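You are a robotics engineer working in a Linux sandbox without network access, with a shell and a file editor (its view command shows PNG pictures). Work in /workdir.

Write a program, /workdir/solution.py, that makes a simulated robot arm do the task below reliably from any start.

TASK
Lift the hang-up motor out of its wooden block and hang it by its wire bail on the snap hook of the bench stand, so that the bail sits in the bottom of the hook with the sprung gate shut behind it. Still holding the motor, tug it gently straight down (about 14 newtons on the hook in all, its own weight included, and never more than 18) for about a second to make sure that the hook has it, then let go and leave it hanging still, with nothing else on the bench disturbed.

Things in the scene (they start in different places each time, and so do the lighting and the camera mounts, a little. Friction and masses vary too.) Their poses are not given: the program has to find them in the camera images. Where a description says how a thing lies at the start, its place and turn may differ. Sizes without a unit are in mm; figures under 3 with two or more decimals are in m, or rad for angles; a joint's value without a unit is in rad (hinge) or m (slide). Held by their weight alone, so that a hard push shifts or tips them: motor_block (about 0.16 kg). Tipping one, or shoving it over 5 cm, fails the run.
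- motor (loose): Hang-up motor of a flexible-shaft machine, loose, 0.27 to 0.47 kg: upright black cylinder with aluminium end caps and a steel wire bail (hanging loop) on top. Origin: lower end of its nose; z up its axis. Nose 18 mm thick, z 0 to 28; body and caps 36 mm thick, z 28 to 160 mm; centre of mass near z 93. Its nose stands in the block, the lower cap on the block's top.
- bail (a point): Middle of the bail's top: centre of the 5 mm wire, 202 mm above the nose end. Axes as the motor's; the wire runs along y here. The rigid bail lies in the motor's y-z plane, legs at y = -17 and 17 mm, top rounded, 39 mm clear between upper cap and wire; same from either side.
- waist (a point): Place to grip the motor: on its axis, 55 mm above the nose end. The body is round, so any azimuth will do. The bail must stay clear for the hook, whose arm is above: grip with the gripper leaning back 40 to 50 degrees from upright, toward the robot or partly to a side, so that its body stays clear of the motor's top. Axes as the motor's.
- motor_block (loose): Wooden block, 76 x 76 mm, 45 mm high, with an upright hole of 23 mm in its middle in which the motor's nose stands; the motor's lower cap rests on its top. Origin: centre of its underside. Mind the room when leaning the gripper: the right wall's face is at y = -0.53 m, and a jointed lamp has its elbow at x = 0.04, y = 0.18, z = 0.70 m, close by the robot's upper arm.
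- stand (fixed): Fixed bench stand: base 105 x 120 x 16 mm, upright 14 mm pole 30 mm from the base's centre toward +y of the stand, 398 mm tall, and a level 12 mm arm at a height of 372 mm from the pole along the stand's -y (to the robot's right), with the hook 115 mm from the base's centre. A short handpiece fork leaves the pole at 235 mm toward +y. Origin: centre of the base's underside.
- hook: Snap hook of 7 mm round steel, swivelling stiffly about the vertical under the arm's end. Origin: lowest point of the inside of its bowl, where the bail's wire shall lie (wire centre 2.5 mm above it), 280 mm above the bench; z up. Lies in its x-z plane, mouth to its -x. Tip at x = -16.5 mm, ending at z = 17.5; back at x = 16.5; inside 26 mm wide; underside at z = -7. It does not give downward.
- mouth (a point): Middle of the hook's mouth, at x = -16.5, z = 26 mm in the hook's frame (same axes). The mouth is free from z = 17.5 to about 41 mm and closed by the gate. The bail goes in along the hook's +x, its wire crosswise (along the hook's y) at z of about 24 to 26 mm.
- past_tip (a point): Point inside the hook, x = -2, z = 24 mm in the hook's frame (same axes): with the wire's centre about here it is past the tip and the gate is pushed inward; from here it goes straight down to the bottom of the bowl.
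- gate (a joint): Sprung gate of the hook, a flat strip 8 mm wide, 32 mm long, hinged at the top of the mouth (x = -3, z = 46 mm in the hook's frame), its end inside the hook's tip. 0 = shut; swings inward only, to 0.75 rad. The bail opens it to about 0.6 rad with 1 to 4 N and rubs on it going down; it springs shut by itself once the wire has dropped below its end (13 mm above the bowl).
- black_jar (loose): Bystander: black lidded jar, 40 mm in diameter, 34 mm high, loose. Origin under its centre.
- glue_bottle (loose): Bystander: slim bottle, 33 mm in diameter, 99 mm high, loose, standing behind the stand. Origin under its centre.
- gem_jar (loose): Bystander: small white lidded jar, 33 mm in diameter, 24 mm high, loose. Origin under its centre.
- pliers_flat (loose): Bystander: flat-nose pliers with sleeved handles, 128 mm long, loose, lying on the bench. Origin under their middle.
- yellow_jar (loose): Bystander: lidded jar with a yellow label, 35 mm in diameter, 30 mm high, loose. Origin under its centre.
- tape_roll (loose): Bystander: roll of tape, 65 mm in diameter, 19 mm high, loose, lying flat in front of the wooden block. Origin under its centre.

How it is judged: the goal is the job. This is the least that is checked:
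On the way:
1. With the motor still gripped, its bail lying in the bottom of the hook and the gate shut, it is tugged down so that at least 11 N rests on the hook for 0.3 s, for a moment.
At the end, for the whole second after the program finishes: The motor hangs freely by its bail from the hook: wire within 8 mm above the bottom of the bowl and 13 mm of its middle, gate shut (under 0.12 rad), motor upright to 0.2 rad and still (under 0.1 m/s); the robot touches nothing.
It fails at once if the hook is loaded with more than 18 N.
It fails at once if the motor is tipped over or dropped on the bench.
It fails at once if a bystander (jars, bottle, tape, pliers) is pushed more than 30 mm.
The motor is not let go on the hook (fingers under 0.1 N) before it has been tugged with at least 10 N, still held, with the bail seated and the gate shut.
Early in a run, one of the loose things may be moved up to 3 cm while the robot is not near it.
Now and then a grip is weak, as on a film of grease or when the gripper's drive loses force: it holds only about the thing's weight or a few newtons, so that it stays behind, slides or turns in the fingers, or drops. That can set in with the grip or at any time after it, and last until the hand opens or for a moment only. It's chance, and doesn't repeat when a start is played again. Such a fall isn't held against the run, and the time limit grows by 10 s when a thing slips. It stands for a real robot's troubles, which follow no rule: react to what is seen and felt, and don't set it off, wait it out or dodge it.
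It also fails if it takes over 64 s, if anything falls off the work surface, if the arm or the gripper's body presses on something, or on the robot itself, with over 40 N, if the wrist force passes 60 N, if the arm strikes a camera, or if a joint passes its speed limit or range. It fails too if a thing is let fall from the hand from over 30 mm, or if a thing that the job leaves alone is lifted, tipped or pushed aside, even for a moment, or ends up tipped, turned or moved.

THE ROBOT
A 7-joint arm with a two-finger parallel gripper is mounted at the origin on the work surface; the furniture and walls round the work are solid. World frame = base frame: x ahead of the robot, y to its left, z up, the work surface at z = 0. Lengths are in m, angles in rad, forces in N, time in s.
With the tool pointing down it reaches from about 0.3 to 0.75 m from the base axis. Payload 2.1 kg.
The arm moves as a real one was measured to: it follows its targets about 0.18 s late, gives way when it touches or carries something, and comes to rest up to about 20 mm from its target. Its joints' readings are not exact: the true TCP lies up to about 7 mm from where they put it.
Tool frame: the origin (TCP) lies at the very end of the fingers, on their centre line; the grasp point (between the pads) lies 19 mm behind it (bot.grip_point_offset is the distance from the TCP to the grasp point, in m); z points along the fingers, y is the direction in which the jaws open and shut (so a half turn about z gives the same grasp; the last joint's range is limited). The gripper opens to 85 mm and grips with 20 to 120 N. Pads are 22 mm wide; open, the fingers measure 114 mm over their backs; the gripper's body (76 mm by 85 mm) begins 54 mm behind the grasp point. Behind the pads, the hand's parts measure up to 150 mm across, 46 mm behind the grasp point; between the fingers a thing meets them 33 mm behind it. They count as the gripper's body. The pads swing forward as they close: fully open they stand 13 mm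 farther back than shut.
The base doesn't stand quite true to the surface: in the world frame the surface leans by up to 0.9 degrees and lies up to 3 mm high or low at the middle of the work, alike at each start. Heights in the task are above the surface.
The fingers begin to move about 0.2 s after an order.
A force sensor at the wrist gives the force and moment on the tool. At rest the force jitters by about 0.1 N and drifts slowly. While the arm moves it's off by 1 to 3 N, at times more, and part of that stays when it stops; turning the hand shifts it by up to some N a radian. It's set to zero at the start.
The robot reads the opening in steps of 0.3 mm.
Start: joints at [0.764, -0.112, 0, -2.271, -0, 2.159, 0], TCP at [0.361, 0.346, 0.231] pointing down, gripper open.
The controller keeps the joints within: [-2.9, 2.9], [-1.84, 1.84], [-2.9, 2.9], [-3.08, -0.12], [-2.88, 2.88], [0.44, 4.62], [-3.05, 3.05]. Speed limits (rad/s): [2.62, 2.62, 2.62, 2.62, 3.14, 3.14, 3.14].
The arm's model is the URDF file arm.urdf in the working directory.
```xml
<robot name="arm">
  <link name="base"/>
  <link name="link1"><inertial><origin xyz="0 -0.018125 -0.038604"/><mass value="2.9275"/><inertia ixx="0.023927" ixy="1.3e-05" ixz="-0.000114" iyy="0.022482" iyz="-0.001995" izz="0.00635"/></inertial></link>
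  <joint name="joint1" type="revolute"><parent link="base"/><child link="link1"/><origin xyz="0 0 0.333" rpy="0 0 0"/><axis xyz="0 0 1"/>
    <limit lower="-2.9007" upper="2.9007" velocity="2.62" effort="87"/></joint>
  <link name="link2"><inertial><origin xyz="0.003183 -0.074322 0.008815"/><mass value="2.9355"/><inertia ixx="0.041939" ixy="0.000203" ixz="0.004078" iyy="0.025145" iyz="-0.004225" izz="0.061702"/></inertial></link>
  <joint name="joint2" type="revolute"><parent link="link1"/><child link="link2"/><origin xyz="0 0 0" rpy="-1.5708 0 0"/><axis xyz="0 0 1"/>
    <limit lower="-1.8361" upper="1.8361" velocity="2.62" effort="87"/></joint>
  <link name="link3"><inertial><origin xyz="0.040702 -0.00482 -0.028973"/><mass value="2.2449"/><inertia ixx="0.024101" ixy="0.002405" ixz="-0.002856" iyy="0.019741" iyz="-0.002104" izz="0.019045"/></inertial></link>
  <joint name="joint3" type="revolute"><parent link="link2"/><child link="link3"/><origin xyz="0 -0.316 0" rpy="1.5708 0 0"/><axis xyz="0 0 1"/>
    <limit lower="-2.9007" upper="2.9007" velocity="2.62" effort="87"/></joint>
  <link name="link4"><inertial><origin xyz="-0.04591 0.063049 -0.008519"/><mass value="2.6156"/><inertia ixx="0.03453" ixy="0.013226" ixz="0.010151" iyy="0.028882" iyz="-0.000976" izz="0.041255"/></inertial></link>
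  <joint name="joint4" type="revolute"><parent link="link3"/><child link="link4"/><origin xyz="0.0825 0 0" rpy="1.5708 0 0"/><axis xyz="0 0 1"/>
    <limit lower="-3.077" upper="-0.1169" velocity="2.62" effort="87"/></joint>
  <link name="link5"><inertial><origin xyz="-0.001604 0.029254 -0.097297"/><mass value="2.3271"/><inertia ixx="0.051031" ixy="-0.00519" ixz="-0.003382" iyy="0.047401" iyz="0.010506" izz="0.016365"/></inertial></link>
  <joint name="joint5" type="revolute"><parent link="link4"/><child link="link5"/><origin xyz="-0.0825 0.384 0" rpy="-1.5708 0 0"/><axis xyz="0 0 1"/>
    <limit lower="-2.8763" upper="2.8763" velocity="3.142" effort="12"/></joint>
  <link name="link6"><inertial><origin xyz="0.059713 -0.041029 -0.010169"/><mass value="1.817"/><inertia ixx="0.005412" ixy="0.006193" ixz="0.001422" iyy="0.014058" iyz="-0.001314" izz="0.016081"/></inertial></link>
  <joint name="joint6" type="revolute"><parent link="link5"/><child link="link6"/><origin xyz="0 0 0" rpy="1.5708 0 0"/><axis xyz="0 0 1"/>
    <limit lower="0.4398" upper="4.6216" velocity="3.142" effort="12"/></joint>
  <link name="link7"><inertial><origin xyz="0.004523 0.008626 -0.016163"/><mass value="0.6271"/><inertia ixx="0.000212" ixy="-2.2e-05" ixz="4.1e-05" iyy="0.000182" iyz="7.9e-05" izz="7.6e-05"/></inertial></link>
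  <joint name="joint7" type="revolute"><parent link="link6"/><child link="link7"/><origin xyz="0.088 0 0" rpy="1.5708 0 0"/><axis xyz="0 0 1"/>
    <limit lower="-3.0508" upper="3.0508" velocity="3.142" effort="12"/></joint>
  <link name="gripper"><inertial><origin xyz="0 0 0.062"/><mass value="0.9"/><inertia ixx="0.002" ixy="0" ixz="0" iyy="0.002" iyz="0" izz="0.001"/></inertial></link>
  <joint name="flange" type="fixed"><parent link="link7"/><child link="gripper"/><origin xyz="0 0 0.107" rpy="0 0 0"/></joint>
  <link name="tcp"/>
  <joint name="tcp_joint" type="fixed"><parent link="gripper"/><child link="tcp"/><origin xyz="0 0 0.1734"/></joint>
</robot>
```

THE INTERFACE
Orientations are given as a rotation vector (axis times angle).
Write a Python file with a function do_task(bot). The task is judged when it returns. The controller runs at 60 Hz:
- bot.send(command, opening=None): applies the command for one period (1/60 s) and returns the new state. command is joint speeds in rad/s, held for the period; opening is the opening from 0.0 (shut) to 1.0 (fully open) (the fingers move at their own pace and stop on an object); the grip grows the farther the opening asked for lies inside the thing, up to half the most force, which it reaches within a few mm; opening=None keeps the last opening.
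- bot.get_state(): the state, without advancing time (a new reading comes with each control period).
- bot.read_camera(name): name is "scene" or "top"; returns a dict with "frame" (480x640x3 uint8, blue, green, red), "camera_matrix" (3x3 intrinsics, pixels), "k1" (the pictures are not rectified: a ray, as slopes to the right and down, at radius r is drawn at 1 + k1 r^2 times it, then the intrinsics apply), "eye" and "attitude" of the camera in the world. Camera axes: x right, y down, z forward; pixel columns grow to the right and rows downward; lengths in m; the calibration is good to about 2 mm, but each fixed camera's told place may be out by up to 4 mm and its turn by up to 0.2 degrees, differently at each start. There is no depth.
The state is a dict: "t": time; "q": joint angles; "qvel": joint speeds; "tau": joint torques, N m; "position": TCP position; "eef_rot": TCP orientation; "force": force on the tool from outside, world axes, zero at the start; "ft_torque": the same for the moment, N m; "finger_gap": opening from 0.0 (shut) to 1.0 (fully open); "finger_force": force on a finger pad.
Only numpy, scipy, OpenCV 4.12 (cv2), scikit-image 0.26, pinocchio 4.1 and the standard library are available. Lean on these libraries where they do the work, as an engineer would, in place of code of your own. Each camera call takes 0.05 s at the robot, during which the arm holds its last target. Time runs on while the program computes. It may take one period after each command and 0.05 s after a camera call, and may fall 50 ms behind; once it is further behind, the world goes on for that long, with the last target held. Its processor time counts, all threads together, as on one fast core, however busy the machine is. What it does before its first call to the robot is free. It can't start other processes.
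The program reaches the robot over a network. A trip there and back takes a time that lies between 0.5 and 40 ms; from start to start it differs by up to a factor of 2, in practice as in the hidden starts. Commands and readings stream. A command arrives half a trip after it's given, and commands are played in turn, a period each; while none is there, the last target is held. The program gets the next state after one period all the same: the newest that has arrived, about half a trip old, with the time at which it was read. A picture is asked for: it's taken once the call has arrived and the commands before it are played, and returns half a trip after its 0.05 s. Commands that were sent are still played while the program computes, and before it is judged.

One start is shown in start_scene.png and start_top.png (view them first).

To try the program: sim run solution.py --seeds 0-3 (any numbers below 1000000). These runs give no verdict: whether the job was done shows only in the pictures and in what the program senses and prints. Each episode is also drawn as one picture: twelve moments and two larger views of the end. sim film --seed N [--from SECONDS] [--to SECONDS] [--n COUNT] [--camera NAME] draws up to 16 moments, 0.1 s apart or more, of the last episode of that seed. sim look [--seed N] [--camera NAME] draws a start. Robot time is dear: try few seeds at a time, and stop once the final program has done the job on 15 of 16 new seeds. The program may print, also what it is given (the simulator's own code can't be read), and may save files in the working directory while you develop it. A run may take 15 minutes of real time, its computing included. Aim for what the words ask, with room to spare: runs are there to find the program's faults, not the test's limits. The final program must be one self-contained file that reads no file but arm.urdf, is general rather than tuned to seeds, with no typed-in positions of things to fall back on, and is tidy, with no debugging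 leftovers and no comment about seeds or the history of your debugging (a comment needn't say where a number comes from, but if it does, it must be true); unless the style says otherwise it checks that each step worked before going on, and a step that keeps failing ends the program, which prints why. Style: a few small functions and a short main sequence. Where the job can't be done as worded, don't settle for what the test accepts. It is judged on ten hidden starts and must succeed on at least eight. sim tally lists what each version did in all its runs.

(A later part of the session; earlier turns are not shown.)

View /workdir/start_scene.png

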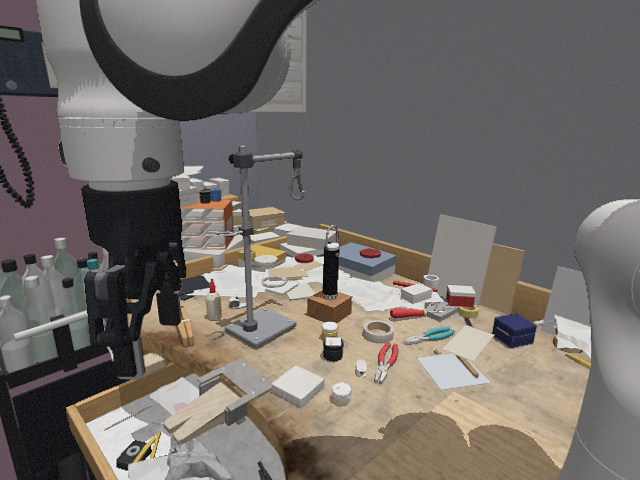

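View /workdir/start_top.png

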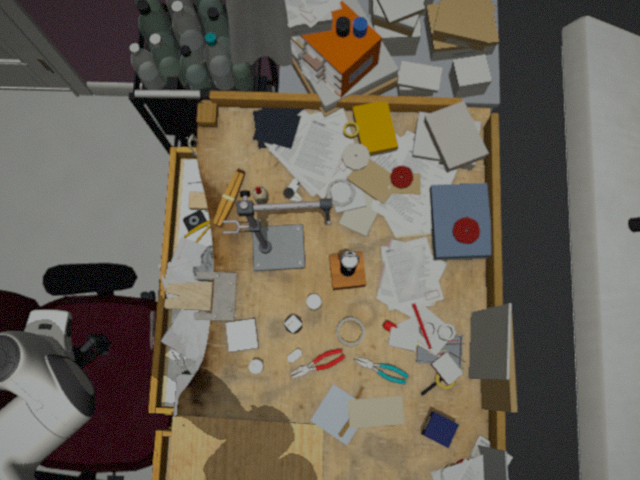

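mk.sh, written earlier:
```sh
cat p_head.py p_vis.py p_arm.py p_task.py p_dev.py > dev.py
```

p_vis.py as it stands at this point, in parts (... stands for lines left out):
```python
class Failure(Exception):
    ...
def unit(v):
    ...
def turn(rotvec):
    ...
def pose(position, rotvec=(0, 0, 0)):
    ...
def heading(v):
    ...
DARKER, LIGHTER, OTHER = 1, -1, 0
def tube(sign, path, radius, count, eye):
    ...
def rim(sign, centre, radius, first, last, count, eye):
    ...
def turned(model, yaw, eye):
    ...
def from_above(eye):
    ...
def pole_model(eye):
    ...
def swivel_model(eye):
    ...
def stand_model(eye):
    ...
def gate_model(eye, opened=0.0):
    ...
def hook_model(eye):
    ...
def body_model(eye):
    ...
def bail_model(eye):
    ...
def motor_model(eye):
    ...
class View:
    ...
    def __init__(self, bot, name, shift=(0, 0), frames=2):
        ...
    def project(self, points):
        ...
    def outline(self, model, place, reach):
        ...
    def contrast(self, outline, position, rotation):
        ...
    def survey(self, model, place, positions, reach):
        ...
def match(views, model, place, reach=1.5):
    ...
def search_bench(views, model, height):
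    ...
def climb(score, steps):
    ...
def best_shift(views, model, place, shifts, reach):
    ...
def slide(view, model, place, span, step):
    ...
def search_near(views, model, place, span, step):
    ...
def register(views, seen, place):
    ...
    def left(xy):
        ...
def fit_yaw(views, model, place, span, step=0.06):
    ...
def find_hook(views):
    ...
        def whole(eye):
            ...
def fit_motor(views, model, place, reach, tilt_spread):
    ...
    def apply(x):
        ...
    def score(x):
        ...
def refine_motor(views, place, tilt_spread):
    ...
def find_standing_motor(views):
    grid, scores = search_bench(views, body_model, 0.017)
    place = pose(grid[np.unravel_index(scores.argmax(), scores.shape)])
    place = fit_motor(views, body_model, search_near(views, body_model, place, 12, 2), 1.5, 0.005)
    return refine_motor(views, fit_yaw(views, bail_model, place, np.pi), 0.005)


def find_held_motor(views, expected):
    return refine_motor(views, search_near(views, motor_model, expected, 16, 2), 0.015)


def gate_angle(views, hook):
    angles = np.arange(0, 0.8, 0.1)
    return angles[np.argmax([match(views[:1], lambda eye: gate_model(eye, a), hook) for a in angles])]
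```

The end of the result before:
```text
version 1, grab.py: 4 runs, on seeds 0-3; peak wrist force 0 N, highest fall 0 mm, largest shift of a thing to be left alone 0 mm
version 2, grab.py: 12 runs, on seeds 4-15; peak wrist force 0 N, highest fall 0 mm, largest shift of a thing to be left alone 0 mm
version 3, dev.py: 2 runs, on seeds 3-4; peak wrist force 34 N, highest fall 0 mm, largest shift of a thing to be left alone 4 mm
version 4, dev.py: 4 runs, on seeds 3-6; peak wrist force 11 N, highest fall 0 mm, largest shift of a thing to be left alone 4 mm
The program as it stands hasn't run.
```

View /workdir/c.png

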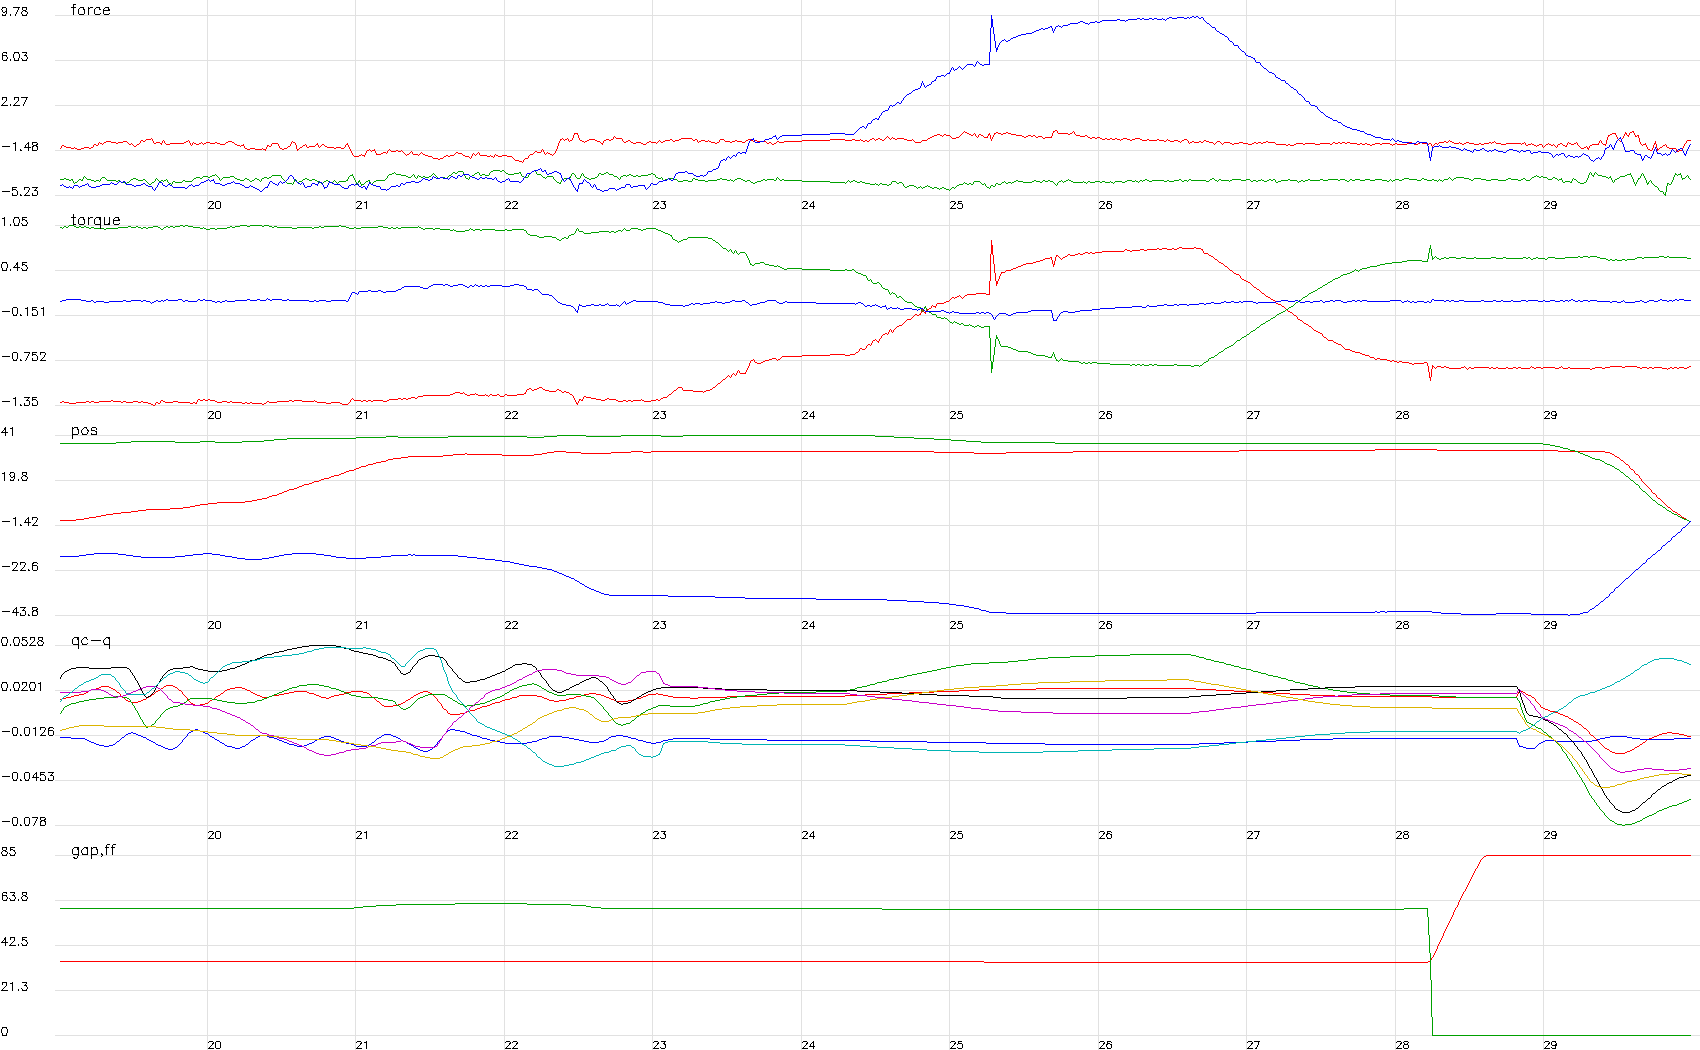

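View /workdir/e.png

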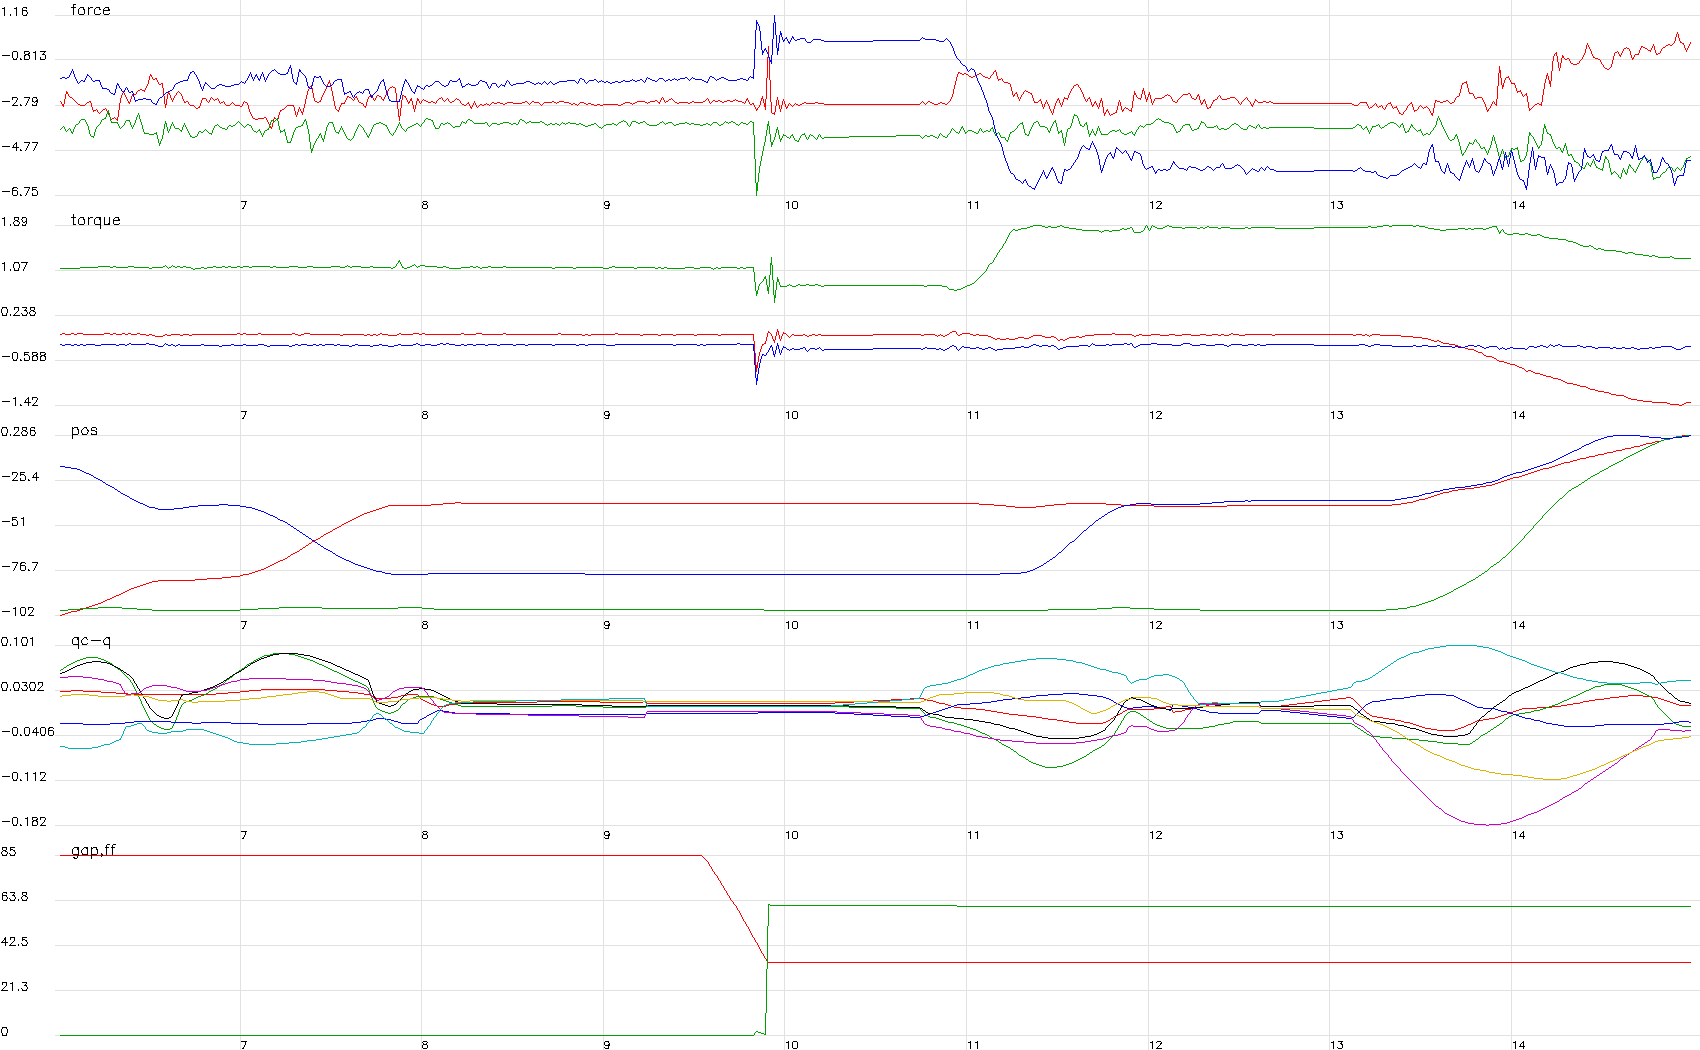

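```bash
cd /workdir; cat > p_task.py <<'E'


# ---------------------------------------------------------------- the job
LEAN = np.radians(48)
BAIL = 0.202 * Z
WAIST = 0.062 * Z           # a little high, to keep the fingertips off the block
HAND_BIAS = 5 * MM * Y      # the cameras see the hand about this far from where the joints put it
TUG = 14.0
SHUT, OPEN = 0.0, 1.0


class Slip(Failure):
    """The motor has moved in the fingers."""


def shifted(place, by):
    return pin.SE3(place.rotation, place.translation + by)


class Job:
    """What is known of the hook and the motor, and the means to look again."""

    def __init__(self, bot):
        self.bot, self.arm = bot, Arm(bot)
        self.views = [View(bot, name, frames=3) for name in ("scene", "top")]
        self.hook = find_hook(self.views)
        self.in_hand = self.in_block = self.unloaded = self.weight = None

    def look(self):
        self.views = [View(self.bot, name, old.shift) for name, old in zip(("scene", "top"), self.views)]
        return self.views

    def motor(self):
        return self.arm.pose() * self.in_hand

    def wire(self):
        """The middle of the bail's top in the hook's frame, in mm."""
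        return self.hook.actInv(self.motor().act(BAIL)) / MM

    def contact(self):
        """Force on the motor from whatever it touches."""
        return self.arm.force(3) - self.unloaded

    def measure(self, tag=''):
        """Update the motor's place in the hand. True if it has slid or turned there."""
        if self.arm.state["finger_gap"] < 0.3:
            raise Failure("the motor has left the fingers")
        expected = self.motor()
        seen = find_held_motor(self.look(), expected)
        note('held', expected.homogeneous, self.hook.homogeneous, self.views[0].shift, self.views[1].shift, seen.homogeneous, tag) #D
        self.in_hand = self.arm.pose().actInv(seen)
        change = expected.actInv(seen)
        print(tag, 't %.1f' % self.arm.state['t'], 'dcap', np.round((seen.act(.16 * Z) - expected.act(.16 * Z)) / MM, 1), 'drot', np.degrees(pin.log3(change.rotation)).round(1), 'score', [round(match([v], motor_model, seen)) for v in self.views], 'F', self.arm.force().round(1), round(self.arm.state['finger_force']), 'wire', self.wire().round(1)) #D
        return abs(change.act(WAIST)[2] - WAIST[2]) > 4 * MM or change.rotation[2, 2] < np.cos(0.08)

    def carry(self, motor, speed, limit=np.inf):
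        """Move the motor in a straight line. False if it met more than `limit` newtons."""
        return self.arm.move(motor * self.in_hand.inverse(), speed,
                             lambda: np.linalg.norm(self.contact()) > limit or self.arm.state["finger_gap"] < 0.3)

    def at_hook(self, x, z):
        """The upright motor with its wire crosswise at (x, z) mm in the hook's frame."""
        back = self.motor().rotation[:, 0] @ self.hook.rotation[:, 0] < -0.7
        return self.hook * pose(np.array([x, 0, z]) * MM - BAIL, np.pi * back * Z)


def grasp_pose(job, motor):
    """Leaning grip from the robot's right, from a side that also suits the turn toward the hook."""
    twist = (heading(job.hook.rotation[:, 0]) - heading(motor.rotation[:, 0]) + np.pi / 4) % np.pi - np.pi / 4
    azimuth = max(heading(motor.translation) + 0.35, min(0.45 - twist, 0.45))
    rotation = turn(azimuth * Z) @ turn((np.pi - LEAN) * Y)
    return pin.SE3(rotation, motor.act(WAIST) + rotation[:, 2] * job.bot.grip_point_offset - HAND_BIAS)


def swing_over(job):
    """Turn toward the motor with the arm tucked in, clear of the stand, and then reach out."""
    grasp = grasp_pose(job, find_standing_motor(job.views))
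    job.arm.swing(np.array([heading(grasp.translation) - 0.45, -0.25, 0, -2.55, 1.0, 2.05, 0.9]), 2.2)
    job.arm.move(grasp * pose(-0.09 * Z), 0.12)


def pick(job):
    arm = job.arm
    arm.hold(0.2, track=True)
    motor = job.in_block = find_standing_motor(job.look())
    grasp = grasp_pose(job, motor)
    print('motor', motor.translation, np.degrees(heading(motor.rotation[:, 0])).round(), 'az', np.degrees(heading(grasp.rotation[:, 2])).round(), 'hook', job.hook.translation, np.degrees(heading(job.hook.rotation[:, 0])).round(), round(match(job.views, motor_model, motor)), round(match(job.views, hook_model, job.hook))) #D
    arm.move(grasp * pose(-0.06 * Z), 0.1)
    arm.move(grasp, 0.07)
    arm.settle(1.2 * MM)
    job.unloaded = arm.force()
    job.in_hand = arm.pose().actInv(motor)
    arm.hold(0.8, SHUT)
    job.measure('grip')
    arm.anchor()
    job.carry(shifted(job.motor(), 0.043 * Z), 0.05)
    arm.settle(2 * MM)
    job.weight = np.clip(-job.contact()[2], 2.6, 4.6)
    print('weight', -job.contact()[2]) #D
    job.unloaded = arm.force()
    if job.measure('lift'):
        raise Slip("the motor slipped while it was lifted")


def put_back(job):
    """Stand the motor in its block again and draw back, ready for a new grip."""
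    arm = job.arm
    if job.motor().translation[2] > job.in_block.translation[2] + 0.025:
        job.carry(shifted(job.in_block, 0.045 * Z), 0.1)
        arm.settle(2 * MM)
        job.measure('back')
        job.carry(shifted(job.in_block, 0.033 * Z), 0.04)
        arm.settle()
    job.unloaded = arm.force()
    job.carry(job.in_block, 0.04, 5)
    arm.anchor()
    job.measure('put')
    if job.motor().translation[2] > job.in_block.translation[2] + 0.012:
        raise Failure("the motor's nose did not go back into the block")
    arm.hold(0.6, OPEN)
    arm.move(grasp_pose(job, job.in_block) * pose(-0.09 * Z), 0.1)


def present(job):
    """Bring the bail in front of the mouth, passing in front of the hook."""
    arm = job.arm
    x = job.wire()[0]
    if x > -55:
        job.carry(shifted(job.motor(), job.hook.rotation[:, 0] * (-55 - x) * MM), 0.1)
    for x, speed, within in ((-55, 0.1, 2 * MM), (-34, 0.04, 0.8 * MM)):
        job.carry(job.at_hook(x, 25), speed)
        arm.settle(within)
        if job.measure('pres'):
            raise Slip("the motor slipped on the way to the hook")


def thread(job):
    """Push the wire through the gate and lower it into the bowl."""
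    arm = job.arm
    job.unloaded = arm.force()
    for x, z in ((-27, 25), (-2, 25), (-1, 4)):
        ok = job.carry(job.at_hook(x, z), 0.02, 7)
        print(ok, arm.state['t'], job.wire().round(1), job.contact().round(1)) #D
        if not ok:
            raise Failure('blocked')
        if x == -2:
            job.measure('past')
    arm.hold(0.2)
    arm.anchor()
    job.push = np.zeros(3)
    load_hook(job, job.weight + 1, 0.1, 10)
    job.measure('seat')
    print('gate', gate_angle(job.views, job.hook)) #D


def load_hook(job, load, seconds, give):
    """Rest `load` newtons on the hook, straight down, for `seconds`. False if the hand sinks `give` mm instead."""
    arm, held, floor = job.arm, 0, job.wire()[2] - give
    for _ in range(round((seconds + 3) / DT)):
        lack = load * Z - job.contact()
        job.push = np.clip(job.push - np.clip([1.5, 1.5, 2.5] * lack, -10, 10) * DT, [-4, -4, -load - 5], 4)
        arm.press(job.push, job.hook.translation)
        held = held + DT if abs(lack[2]) < 1.2 else 0
        if held >= seconds or job.wire()[2] < floor:
            break
    print('load', load, round(held, 2), 't %.1f' % arm.state['t'], job.wire().round(1), job.contact().round(1), job.push.round(1)) #D
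    return held >= seconds


def tug(job):
    arm = job.arm
    for attempt in range(5):
        if load_hook(job, TUG, 1.0, 3.5):
            return
        job.push[2] = -job.weight
        load_hook(job, job.weight, 0.1, 10)
        job.measure('slid')
        if attempt < 2:
            gap = arm.state["finger_gap"]
            arm.hold(0.5, gap + (0.3 + 0.8 * attempt) / 85)
            print('loosened', gap * 85, arm.state["finger_gap"] * 85, arm.state["finger_force"]) #D
        else:
            arm.hold(0.5, 0.55)
        arm.hold(0.6, SHUT)
    raise Failure("the grip kept sliding under the tug")


def let_go(job):
    arm = job.arm
    load_hook(job, job.weight, 0.2, 10)
    arm.hold(0.8, OPEN)
    arm.anchor()
    hung = job.motor()
    arm.move(arm.pose() * pose(-0.1 * Z), 0.08)
    job.in_hand = arm.pose().actInv(hung)
    job.measure('end')
    print('gate', gate_angle(job.views, job.hook)) #D


def do_task(bot):
    try:
        job = Job(bot)
        swing_over(job)
        for attempt in range(3):
            try:
                pick(job)
                present(job)
                break
            except Slip as slip:
                print(f"{slip}: taking a new grip")
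                put_back(job)
        thread(job)
        tug(job)
        let_go(job)
        print("The motor hangs on the hook.")
    except Failure as failure:
        print(f"Stopped: {failure}")
E
python - <<'E'
s=open('p_vis.py').read()
a=s.index('def find_held_motor');b=s.index('def gate_angle')
s=s[:a]+'''def find_held_motor(views, expected):
    """The motor near where it is expected or, failing that, slid along its axis and tipped any way."""
    place = refine_motor(views, search_near(views, motor_model, expected, 14, 2), 0.015)
    if match(views, motor_model, place) > 270:
        return place
    waist, tilts = pose(0.06 * Z), np.linspace(-0.45, 0.45, 13)
    tipped = [expected * waist * pose([0, 0, 0], [a, b, 0]) * waist.inverse() for a in tilts for b in tilts]
    slides = np.arange(-100, 30, 4)[:, None] * MM
    tries = [best_shift(views, body_model, t, slides * t.rotation[:, 2], 4) for t in tipped]
    tries = sorted(tries, key=lambda t: -match(views, body_model, t, 4))[:3]
    tries = [refine_motor(views, fit_motor(views, body_model, search_near(views, body_model, t, 6, 2), 2, 0.2), 0.05)
             for t in tries]
    return max(tries + [place], key=lambda t: match(views, motor_model, t))


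'''+s[b:]
open('p_vis.py','w').write(s)
E
sh mk.sh; time sim run dev.py --seeds 20-27
```

```text
seed 20: ran (31.06 s, 2.87 s of it while the program computed)
  peaks (forces smoothed over 0.04 s; joint_speed as a share of its limit): {'wrist_N': 11.53, 'joint_speed': 0.41}
  printed:
    motor [ 0.6076 -0.1787  0.0139] -11.0 az 17.0 hook [ 0.67   -0.1448  0.28  ] -2.0 365 110
    grip t 10.0 dcap [ 1.8 -4.8  0.3] drot [ 0.4  1.1 -2.7] score [237, 131] F [-1.2 -7.4 -0.3] 61 wire [-57.5 -42.9 -63.7]
    weight 2.8725654538828054
    lift t 12.1 dcap [-0.3 -0.6  0.3] drot [ 0.5  0.2 -1.3] score [212, 131] F [-0.8 -7.4 -4.8] 61 wire [-57.6 -44.1 -20. ]
    pres t 14.3 dcap [-0.3  2.  -0. ] drot [ 1.   0.4 -2.1] score [197, 130] F [ 0.2 -7.4 -4.8] 61 wire [-55.8   1.6  23.8]
    pres t 16.9 dcap [-0.8 -0.7  0.4] drot [0.3 0.1 1.4] score [209, 131] F [ 0.5 -7.5 -4.4] 61 wire [-34.6  -1.2  24.8]
    True 18.3167 [-27.8   0.8  24.8] [-0.2 -0.1  0.1]
    True 20.1 [-3.3 -0.2 24.7] [-2.4  0.1 -0.3]
    past t 20.1 dcap [ 0.3 -1.2 -0.8] drot [ 0.2 -0.1 -5.8] score [202, 119] F [-1.9 -7.4 -4.8] 61 wire [-3.  -1.6 23.8]
    True 22.1833 [-0.6  0.3  5.8] [0.1 0.1 0.5]
    load 3.8725654538828054 0.12 t 23.0 [-1.1 -0.3  2.8] [ 0.7 -0.3  3.1] [ 0.4 -0.2 -3.5]
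    seat t 23.0 dcap [-0.1  1.4  0.1] drot [ -0.1  -0.4 -15.2] score [186, 135] F [ 1.2 -7.8 -1.4] 61 wire [-1.6  1.1  2.9]
    gate 0.0
    load 14.0 1.0 t 25.7 [ 1.2 -1.7  0.7] [ 0.6 -0.2 13.8] [  4.   -1.6 -15.7]
    load 2.8725654538828054 0.22 t 26.4 [ 1.7 -1.8  1.5] [ 0.3 -0.2  3.6] [ 4.  -1.8 -4.3]
    end t 29.0 dcap [-0.3  3.   1.6] drot [ 0.3  0.4 -0.9] score [194, 128] F [ 0.6 -7.4 -1.8] 0 wire [1.4 0.8 1.9]
    gate 0.0
    The motor hangs on the hook.
    log 6
seed 21: ran (32.93 s, 3.33 s of it while the program computed)
  peaks (forces smoothed over 0.04 s; joint_speed as a share of its limit): {'wrist_N': 11.19, 'joint_speed': 0.45}
  printed:
    motor [ 0.5857 -0.2638  0.015 ] -56.0 az -4.0 hook [ 0.6819 -0.1294  0.28  ] 28.0 366 133
    grip t 11.0 dcap [ 0.1  0.1 -0.3] drot [0.4 0.3 1. ] score [206, 147] F [ 0.2 -0.7  1.3] 60 wire [-148.3  -74.8  -63.1]
    weight 2.9412023566921923
    lift t 13.2 dcap [ 0.1  0.5 -1.3] drot [-0.  -0.  -2.2] score [192, 157] F [-0.1 -0.5 -3.1] 60 wire [-148.3  -74.6  -21.1]
    pres t 17.0 dcap [5.  3.6 3.3] drot [ 0.3 -0.3 -0.5] score [202, 157] F [-0.7  0.3 -3.1] 60 wire [-49.6   0.4  28.1]
    pres t 18.5 dcap [ 0.2 -0.1 -0.3] drot [ 0.5 -0.3  1.5] score [204, 155] F [-0.8 -0.1 -3.1] 60 wire [-34.7  -1.2  24.7]
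    True 19.7 [-27.3  -1.   25.1] [ 0.3 -0.3  0. ]
    True 21.4833 [-3.2 -0.  24.6] [-1.9 -0.8 -0.4]
    past t 21.5 dcap [-0.8  0.6 -0.1] drot [-0.7  0.4  5.7] score [200, 144] F [-2.8 -1.  -3.5] 60 wire [-3.3  1.4 24.5]
    True 23.5417 [-1.3  0.2  4.6] [-0.   0.3  0.2]
    load 3.9412023566921923 0.12 t 24.6 [ 0.5 -0.3  3.1] [0.5 0.  3.2] [ 0.4  0.2 -5.6]
    seat t 24.6 dcap [-0.2 -0.3  0.2] drot [ 0.1  0.5 26.9] score [161, 129] F [-0.3 -0.1  0.1] 60 wire [ 0.5 -0.5  3.3]
    gate 0.0
    load 14.0 1.0 t 27.3 [ 0.9 -0.7  2.3] [ 0.1  0.  14. ] [  1.2   0.1 -16.7]
    load 2.9412023566921923 0.22 t 28.2 [ 1.3 -0.8  3. ] [-0.4  0.1  3.7] [ 0.9  0.2 -3.2]
    end t 30.8 dcap [ 0.5  0.5 -0.4] drot [  0.5  -0.6 -23.9] score [213, 134] F [-0.7 -0.1 -0.5] 0 wire [ 1.8 -1.   2.6]
    gate 0.0
    The motor hangs on the hook.
    log 8
seed 22: ran (31.93 s, 2.61 s of it while the program computed)
  peaks (forces smoothed over 0.04 s; joint_speed as a share of its limit): {'wrist_N': 11.71, 'joint_speed': 0.45}
  printed:
    motor [ 0.6116 -0.2104  0.0168] 28.0 az 26.0 hook [ 0.6682 -0.1147  0.28  ] -5.0 365 111
    grip t 9.7 dcap [-0.2  0.5 -0.5] drot [ 0.3  0.1 -1.4] score [209, 145] F [2.2 1.2 2. ] 63 wire [ -46.6 -100.6  -61.5]
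    weight 2.8878712171901224
    lift t 11.8 dcap [-0.2  0.3 -0.2] drot [ 0.3 -0.2 -2.4] score [199, 150] F [ 2.3  0.9 -1.8] 63 wire [ -46.8 -100.4  -18.3]
    pres t 14.9 dcap [-1.1 -4.6 -1. ] drot [-0.4 -0.3  1.6] score [181, 155] F [ 1.9  0.4 -1.7] 63 wire [-56.   -4.1  24.4]
    pres t 17.6 dcap [-1.3  0.2  0.4] drot [ 0.1  0.2 -1.7] score [173, 145] F [ 2.   0.4 -1.7] 63 wire [-35.1  -0.5  25.8]
    True 18.9917 [-28.1   1.3  25.5] [-0.2  0.   0.2]
    True 20.775 [-3.  -0.2 24.5] [-2.   0.2 -0.1]
    past t 20.8 dcap [-1.   0.9 -0.2] drot [-0.3 -0.4  5.6] score [171, 140] F [-0.   0.6 -1.8] 63 wire [-4.4  0.8 24.4]
    True 22.95 [-0.7  0.9  6.2] [ 0.2 -0.2  0.6]
    load 3.8878712171901224 0.12 t 23.6 [-0.4  0.3  4.7] [-0.7  0.3  3.2] [-0.4  0.3 -2.2]
    seat t 23.6 dcap [ 3.1 -1.2 -1. ] drot [0.  0.2 0.8] score [164, 141] F [1.3 0.8 1.4] 63 wire [ 2.9 -0.6  3.8]
    gate 0.0
    load 14.0 1.0 t 26.1 [2.8 1.1 2.1] [-2.   0.3 14.5] [ -4.    2.  -11.8]
    load 2.8878712171901224 0.22 t 27.4 [2.9 1.4 3. ] [-1.7  0.   3.4] [-4.   2.2  1.6]
    end t 30.0 dcap [-2.8 -1.3 -1.4] drot [0.7 0.2 2. ] score [151, 133] F [2.  0.3 1.3] 0 wire [ 0.5 -0.1  1.8]
    gate 0.0
    The motor hangs on the hook.
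    log 9
seed 23: ran (30.06 s, 2.48 s of it while the program computed)
  peaks (forces smoothed over 0.04 s; joint_speed as a share of its limit): {'wrist_N': 10.01, 'joint_speed': 0.42}
  printed:
    motor [ 0.5925 -0.2121  0.014 ] -20.0 az 10.0 hook [ 0.6914 -0.1224  0.28  ] -4.0 342 149
    grip t 9.9 dcap [ 1.1 -4.6 -0.1] drot [ 0.2  0.4 -4.3] score [219, 119] F [-6.3  1.  -1.2] 62 wire [ -89.4 -100.4  -63.9]
    weight 3.7570479941772605
    lift t 12.2 dcap [-0.1  0.3 -0.2] drot [0.3 0.2 1.8] score [213, 111] F [-5.8  0.7 -6.1] 61 wire [ -89.8 -100.1  -22. ]
    pres t 14.6 dcap [ 0.3 -0.1 -0.3] drot [0.4 0.  0.8] score [219, 116] F [-6.3 -0.1 -6.4] 61 wire [-55.4  -0.5  24. ]
    pres t 16.6 dcap [0.4 0.5 0.2] drot [-0.1 -0.5  2.1] score [219, 135] F [-6.  -0.3 -6.3] 61 wire [-34.2   0.1  24.6]
    True 17.95 [-28.2   0.   24.6] [-0.3  0.1 -0.3]
    True 19.7333 [-3.3 -0.1 24.9] [-2.3  0.1 -0.4]
    past t 19.7 dcap [-1.3 -0.7 -0.7] drot [ 0.3  0.5 -5.4] score [213, 116] F [-8.3 -0.1 -6.7] 61 wire [-4.2 -1.1 24.2]
    True 21.6333 [-0.8  0.5  5.6] [-0.1 -0.1  0.4]
    load 4.7570479941772605 0.12 t 22.6 [-1.4 -0.5  1.4] [ 0.3 -0.2  3.9] [ 0.2 -0.2 -4.7]
    seat t 22.6 dcap [0.5 1.6 0.8] drot [0.3 0.7 0.2] score [208, 130] F [-5.7 -0.5 -2.5] 61 wire [-0.5  0.9  2.3]
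    gate 0.1
    load 14.0 1.0 t 25.1 [0.7 0.3 1.1] [ 0.5  0.4 14. ] [  1.9   0.  -15.1]
    load 3.7570479941772605 0.22 t 25.8 [1.2 0.3 1.7] [0.2 0.2 4.4] [ 2.3  0.4 -4.9]
    end t 28.4 dcap [0.9 0.4 0.5] drot [ 0.3 -0.3 -5.6] score [215, 134] F [-6.  -0.3 -2.5] 0 wire [1.9 0.6 1.8]
    gate 0.1
    The motor hangs on the hook.
    log 7
seed 24: ran (31.02 s, 2.46 s of it while the program computed)
  peaks (forces smoothed over 0.04 s; joint_speed as a share of its limit): {'wrist_N': 10.9, 'joint_speed': 0.42}
  printed:
    motor [ 0.5865 -0.1988  0.0185] -11.0 az 2.0 hook [ 0.6609 -0.1383  0.28  ] 12.0 384 104
    grip t 9.4 dcap [ 0.4  6.2 -0.1] drot [-0.4  0.3  2.1] score [235, 151] F [ 1.6 -1.5  1.1] 61 wire [-83.  -38.9 -59.2]
    weight 2.95339303943992
    lift t 11.6 dcap [ 0.9  0.1 -1.8] drot [-0.1  0.1  1.7] score [211, 156] F [ 1.3 -1.5 -2.6] 61 wire [-82.5 -39.2 -18.1]
    pres t 13.6 dcap [ 1.4  2.1 -0. ] drot [ 0.2 -0.1 -5.5] score [212, 162] F [ 1.5 -1.3 -3.1] 61 wire [-53.6   1.6  24.1]
    pres t 16.1 dcap [0.9 1.4 0.1] drot [-0.5 -0.3  3.2] score [204, 161] F [ 1.8 -1.4 -2.9] 61 wire [-33.1   1.6  24.4]
    True 17.525 [-27.8  -0.1  25.4] [-0.2  0.1 -0.2]
    True 19.3083 [-3.2  0.2 24.6] [-1.8  0.  -0.1]
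    past t 19.3 dcap [-0.1 -1.3 -1.8] drot [  0.1   0.1 -11.9] score [175, 149] F [-0.  -1.4 -3. ] 61 wire [-3.5 -1.1 22.8]
    True 22.15 [-1.1  0.5  4.6] [ 0.5  0.6 -0.1]
    load 3.95339303943992 0.12 t 23.1 [-0.9 -0.7  2.3] [0.7 0.5 3.2] [ 0.7  0.5 -4.7]
    seat t 23.1 dcap [1.4 2.1 2.6] drot [ 0.6 -0.2 10.8] score [207, 154] F [ 2.4 -0.9  0.3] 61 wire [0.8 0.7 5. ]
    gate 0.0
    load 14.0 1.0 t 25.6 [1.3 0.6 4.1] [ 0.2  0.1 14. ] [  2.1   1.3 -15.7]
    load 2.95339303943992 0.22 t 26.4 [1.8 0.5 4.8] [0.  0.  3.4] [ 2.2  1.4 -4. ]
    end t 29.0 dcap [-1.8 -1.7 -0.6] drot [-0.   0.3  1.6] score [207, 160] F [ 2.4 -1.1  0.3] 0 wire [0.8 0.5 4.6]
    gate 0.0
    The motor hangs on the hook.
    log 10
seed 25: ran (30.1 s, 2.07 s of it while the program computed)
  peaks (forces smoothed over 0.04 s; joint_speed as a share of its limit): {'wrist_N': 9.65, 'joint_speed': 0.46}
  printed:
    motor [ 0.5478 -0.2808  0.0163] -12.0 az 8.0 hook [ 0.6253 -0.2018  0.28  ] 6.0 330 112
    grip t 9.5 dcap [ 0.  -0.4  0.1] drot [-0.1  0.1 -2.1] score [186, 135] F [ 0.3 -0.1  1.5] 62 wire [-83.7 -71.8 -61.5]
    weight 4.003301670081867
    lift t 11.8 dcap [ 0.1  0.6 -0.1] drot [-0.8  0.5  1.3] score [191, 150] F [ 0.7  0.3 -3.5] 61 wire [-83.4 -71.  -18.7]
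    pres t 14.0 dcap [-0.3  1.9 -0.6] drot [ 0.5 -0.5 -1.7] score [181, 157] F [ 0.   0.5 -3.7] 61 wire [-55.4   2.1  23.4]
    pres t 16.6 dcap [ 0.2  0.  -0. ] drot [-0.  -0.3  0.4] score [186, 148] F [ 0.4  0.7 -3.8] 61 wire [-34.    0.   24.4]
    True 17.8417 [-27.1   0.8  25.4] [ 0.3 -0.1  0.2]
    True 19.625 [-3.3  0.1 24.7] [-2.5 -0.1  0.2]
    past t 19.6 dcap [-1.7 -0.6  0.4] drot [ 0.3 -0.7 -4.1] score [195, 135] F [-2.   0.6 -3.7] 62 wire [-5.5 -0.6 25.1]
    True 21.5583 [-1.1 -0.1  4.7] [ 0.2 -0.2  0.1]
    load 5.003301670081867 0.12 t 22.4 [-0.4  0.4  3.6] [-0.6 -0.1  4.2] [-0.3 -0.2 -4.3]
    seat t 22.4 dcap [ 0.2  0.6 -0.3] drot [ 0.5 -0.3 -0.4] score [179, 126] F [-0.1  0.5  0.3] 62 wire [-0.4  0.7  3.3]
    gate 0.0
    load 14.0 1.0 t 24.8 [-1.   0.6  2.6] [-0.1 -0.  13.9] [ -1.6  -0.2 -14. ]
    load 4.003301670081867 0.22 t 25.9 [-0.9  0.5  3.2] [-0.4  0.   4.7] [-2.2 -0.2 -2.5]
    end t 28.4 dcap [ 0.7  1.5 -1.1] drot [-0.8  0.1  8.8] score [182, 125] F [0.1 0.3 0.6] 0 wire [0.1 1.8 2.5]
    gate 0.0
    The motor hangs on the hook.
    log 11
seed 26: ran (29.59 s, 1.73 s of it while the program computed)
  peaks (forces smoothed over 0.04 s; joint_speed as a share of its limit): {'wrist_N': 9.61, 'joint_speed': 0.42}
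  printed:
    motor [ 0.5974 -0.2121  0.0171] 5.0 az 18.0 hook [ 0.6664 -0.1131  0.28  ] 13.0 373 123
    grip t 9.2 dcap [-1.7  5.7  0.4] drot [ 0.4  0.1 -1.6] score [205, 156] F [0.4 0.2 1.4] 62 wire [-89.8 -76.9 -60. ]
    weight 4.80911220231942
    lift t 11.5 dcap [-0.   0.4 -1.3] drot [0.1 0.3 2.2] score [190, 156] F [ 0.7  0.5 -4.6] 61 wire [-89.9 -76.7 -18.7]
    pres t 13.8 dcap [ 0.9  0.3 -0.4] drot [ 0.4 -0.3  0.7] score [201, 144] F [ 0.5  0.7 -4.5] 61 wire [-54.9  -0.7  24.4]
    pres t 16.0 dcap [-0.4 -0.2 -0.2] drot [-0.2  0.3  1. ] score [204, 143] F [ 0.3  0.6 -4.3] 61 wire [-34.2   0.1  24.2]
    True 17.225 [-27.5   0.5  24.7] [ 0.1 -0.   0.3]
    True 19.0083 [-3.3 -0.2 24.5] [-2.  -0.1  0.2]
    past t 19.0 dcap [-1.3 -1.1 -0.2] drot [-0.2 -0.3 -1.4] score [201, 134] F [-1.7  0.5 -4. ] 62 wire [-4.9 -0.7 24.2]
    True 20.9417 [-0.9 -0.1  4. ] [-0.2 -0.1  0.7]
    load 5.6 0.12 t 22.0 [-0.2  0.4  3.8] [-0.3  0.1  4.8] [-0.2  0.1 -6. ]
    seat t 22.0 dcap [ 2.6 -0.5 -0.9] drot [ 0.4  0.4 -3.2] score [201, 117] F [-0.   0.7  0.5] 61 wire [ 2.5 -1.   2.9]
    gate 0.0
    load 14.0 1.0 t 24.2 [ 2.2 -1.   2.1] [-0.6  0.1 14. ] [ -2.4   0.2 -15.1]
    load 4.6 0.22 t 25.4 [ 2.1 -1.1  2.7] [-0.7  0.   5.1] [-3.4  0.1 -2.1]
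    end t 27.9 dcap [-1.8  2.3  0.2] drot [-0.2  0.9 15.1] score [217, 122] F [0.5 0.7 0.1] 0 wire [1.5 1.7 3.1]
    gate 0.0
    The motor hangs on the hook.
    log 12
seed 27: ran (30.26 s, 1.86 s of it while the program computed)
  peaks (forces smoothed over 0.04 s; joint_speed as a share of its limit): {'wrist_N': 11.12, 'joint_speed': 0.43}
  printed:
    motor [ 0.561  -0.2176  0.0166] -35.0 az -1.0 hook [ 0.6089 -0.1005  0.28  ] 8.0 369 124
    grip t 9.2 dcap [ 0.5 -1.7 -0.6] drot [-0.5  0.7 -0.6] score [212, 146] F [-2.2  2.5  0.1] 60 wire [ -62.3 -111.9  -61.7]
    weight 3.3214538151783537
    lift t 11.4 dcap [-0.3  0.2 -0.3] drot [ 0.   0.5 -1.5] score [205, 145] F [-2.2  3.1 -3.5] 60 wire [ -63.  -112.   -19.4]
    pres t 14.0 dcap [ 2.5  1.  -0.9] drot [0.9 0.6 4. ] score [188, 144] F [-3.3  2.3 -3.6] 60 wire [-52.7   0.8  23.3]
    pres t 16.3 dcap [-0.5  0.  -0.5] drot [ 0.2  0.1 -0.1] score [185, 146] F [-3.7  2.3 -3.6] 60 wire [-34.6   0.1  24.2]
    True 17.6167 [-27.9   0.4  24.7] [0.5 0.1 0.1]
    True 19.4 [-3.2  0.2 24.9] [-2.1  0.3 -0.4]
    past t 19.4 dcap [ 0.5 -1.   0.8] drot [ 0.2 -0.   8.4] score [180, 146] F [-5.8  2.6 -4. ] 60 wire [-2.9 -1.  25.6]
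    True 21.6167 [-1.  -0.7  4.4] [ 0.9 -0.1  1.2]
    load 4.321453815178353 0.12 t 22.5 [-0.4 -0.1  4.1] [ 1.3 -0.3  3.3] [ 1.2 -0.2 -2.8]
    seat t 22.5 dcap [-0.3  0.2 -0. ] drot [ 0.3 -0.3 -5.7] score [179, 132] F [-2.4  2.  -0.3] 60 wire [-0.9 -0.1  4.1]
    gate 0.0
    load 14.0 1.0 t 25.2 [-1.  -1.3  2.5] [ 2.8 -0.  14.1] [  4.   -1.6 -16.2]
    load 3.3214538151783537 0.22 t 25.9 [-0.4 -1.4  3.3] [ 2.1 -0.   3.9] [ 4.  -1.5 -4.7]
    end t 28.5 dcap [ 1.3  1.8 -0.9] drot [ 0.6 -0.1 15.2] score [195, 133] F [-3.1  2.5 -0.6] 0 wire [1.2 0.3 2.3]
    gate 0.0
    The motor hangs on the hook.
    log 13
seed 20 drawn, picture: /workdir/pics/film_30_20.png
seed 21 drawn, picture: /workdir/pics/film_30_21.png
seed 22 drawn, picture: /workdir/pics/film_30_22.png
seed 23 drawn, picture: /workdir/pics/film_30_23.png
seed 24 drawn, picture: /workdir/pics/film_30_24.png
seed 25 drawn, picture: /workdir/pics/film_30_25.png
seed 26 drawn, picture: /workdir/pics/film_30_26.png
seed 27 drawn, picture: /workdir/pics/film_30_27.png
8 run

real	7m26.369s
user	0m0.048s
sys	0m0.035s
```

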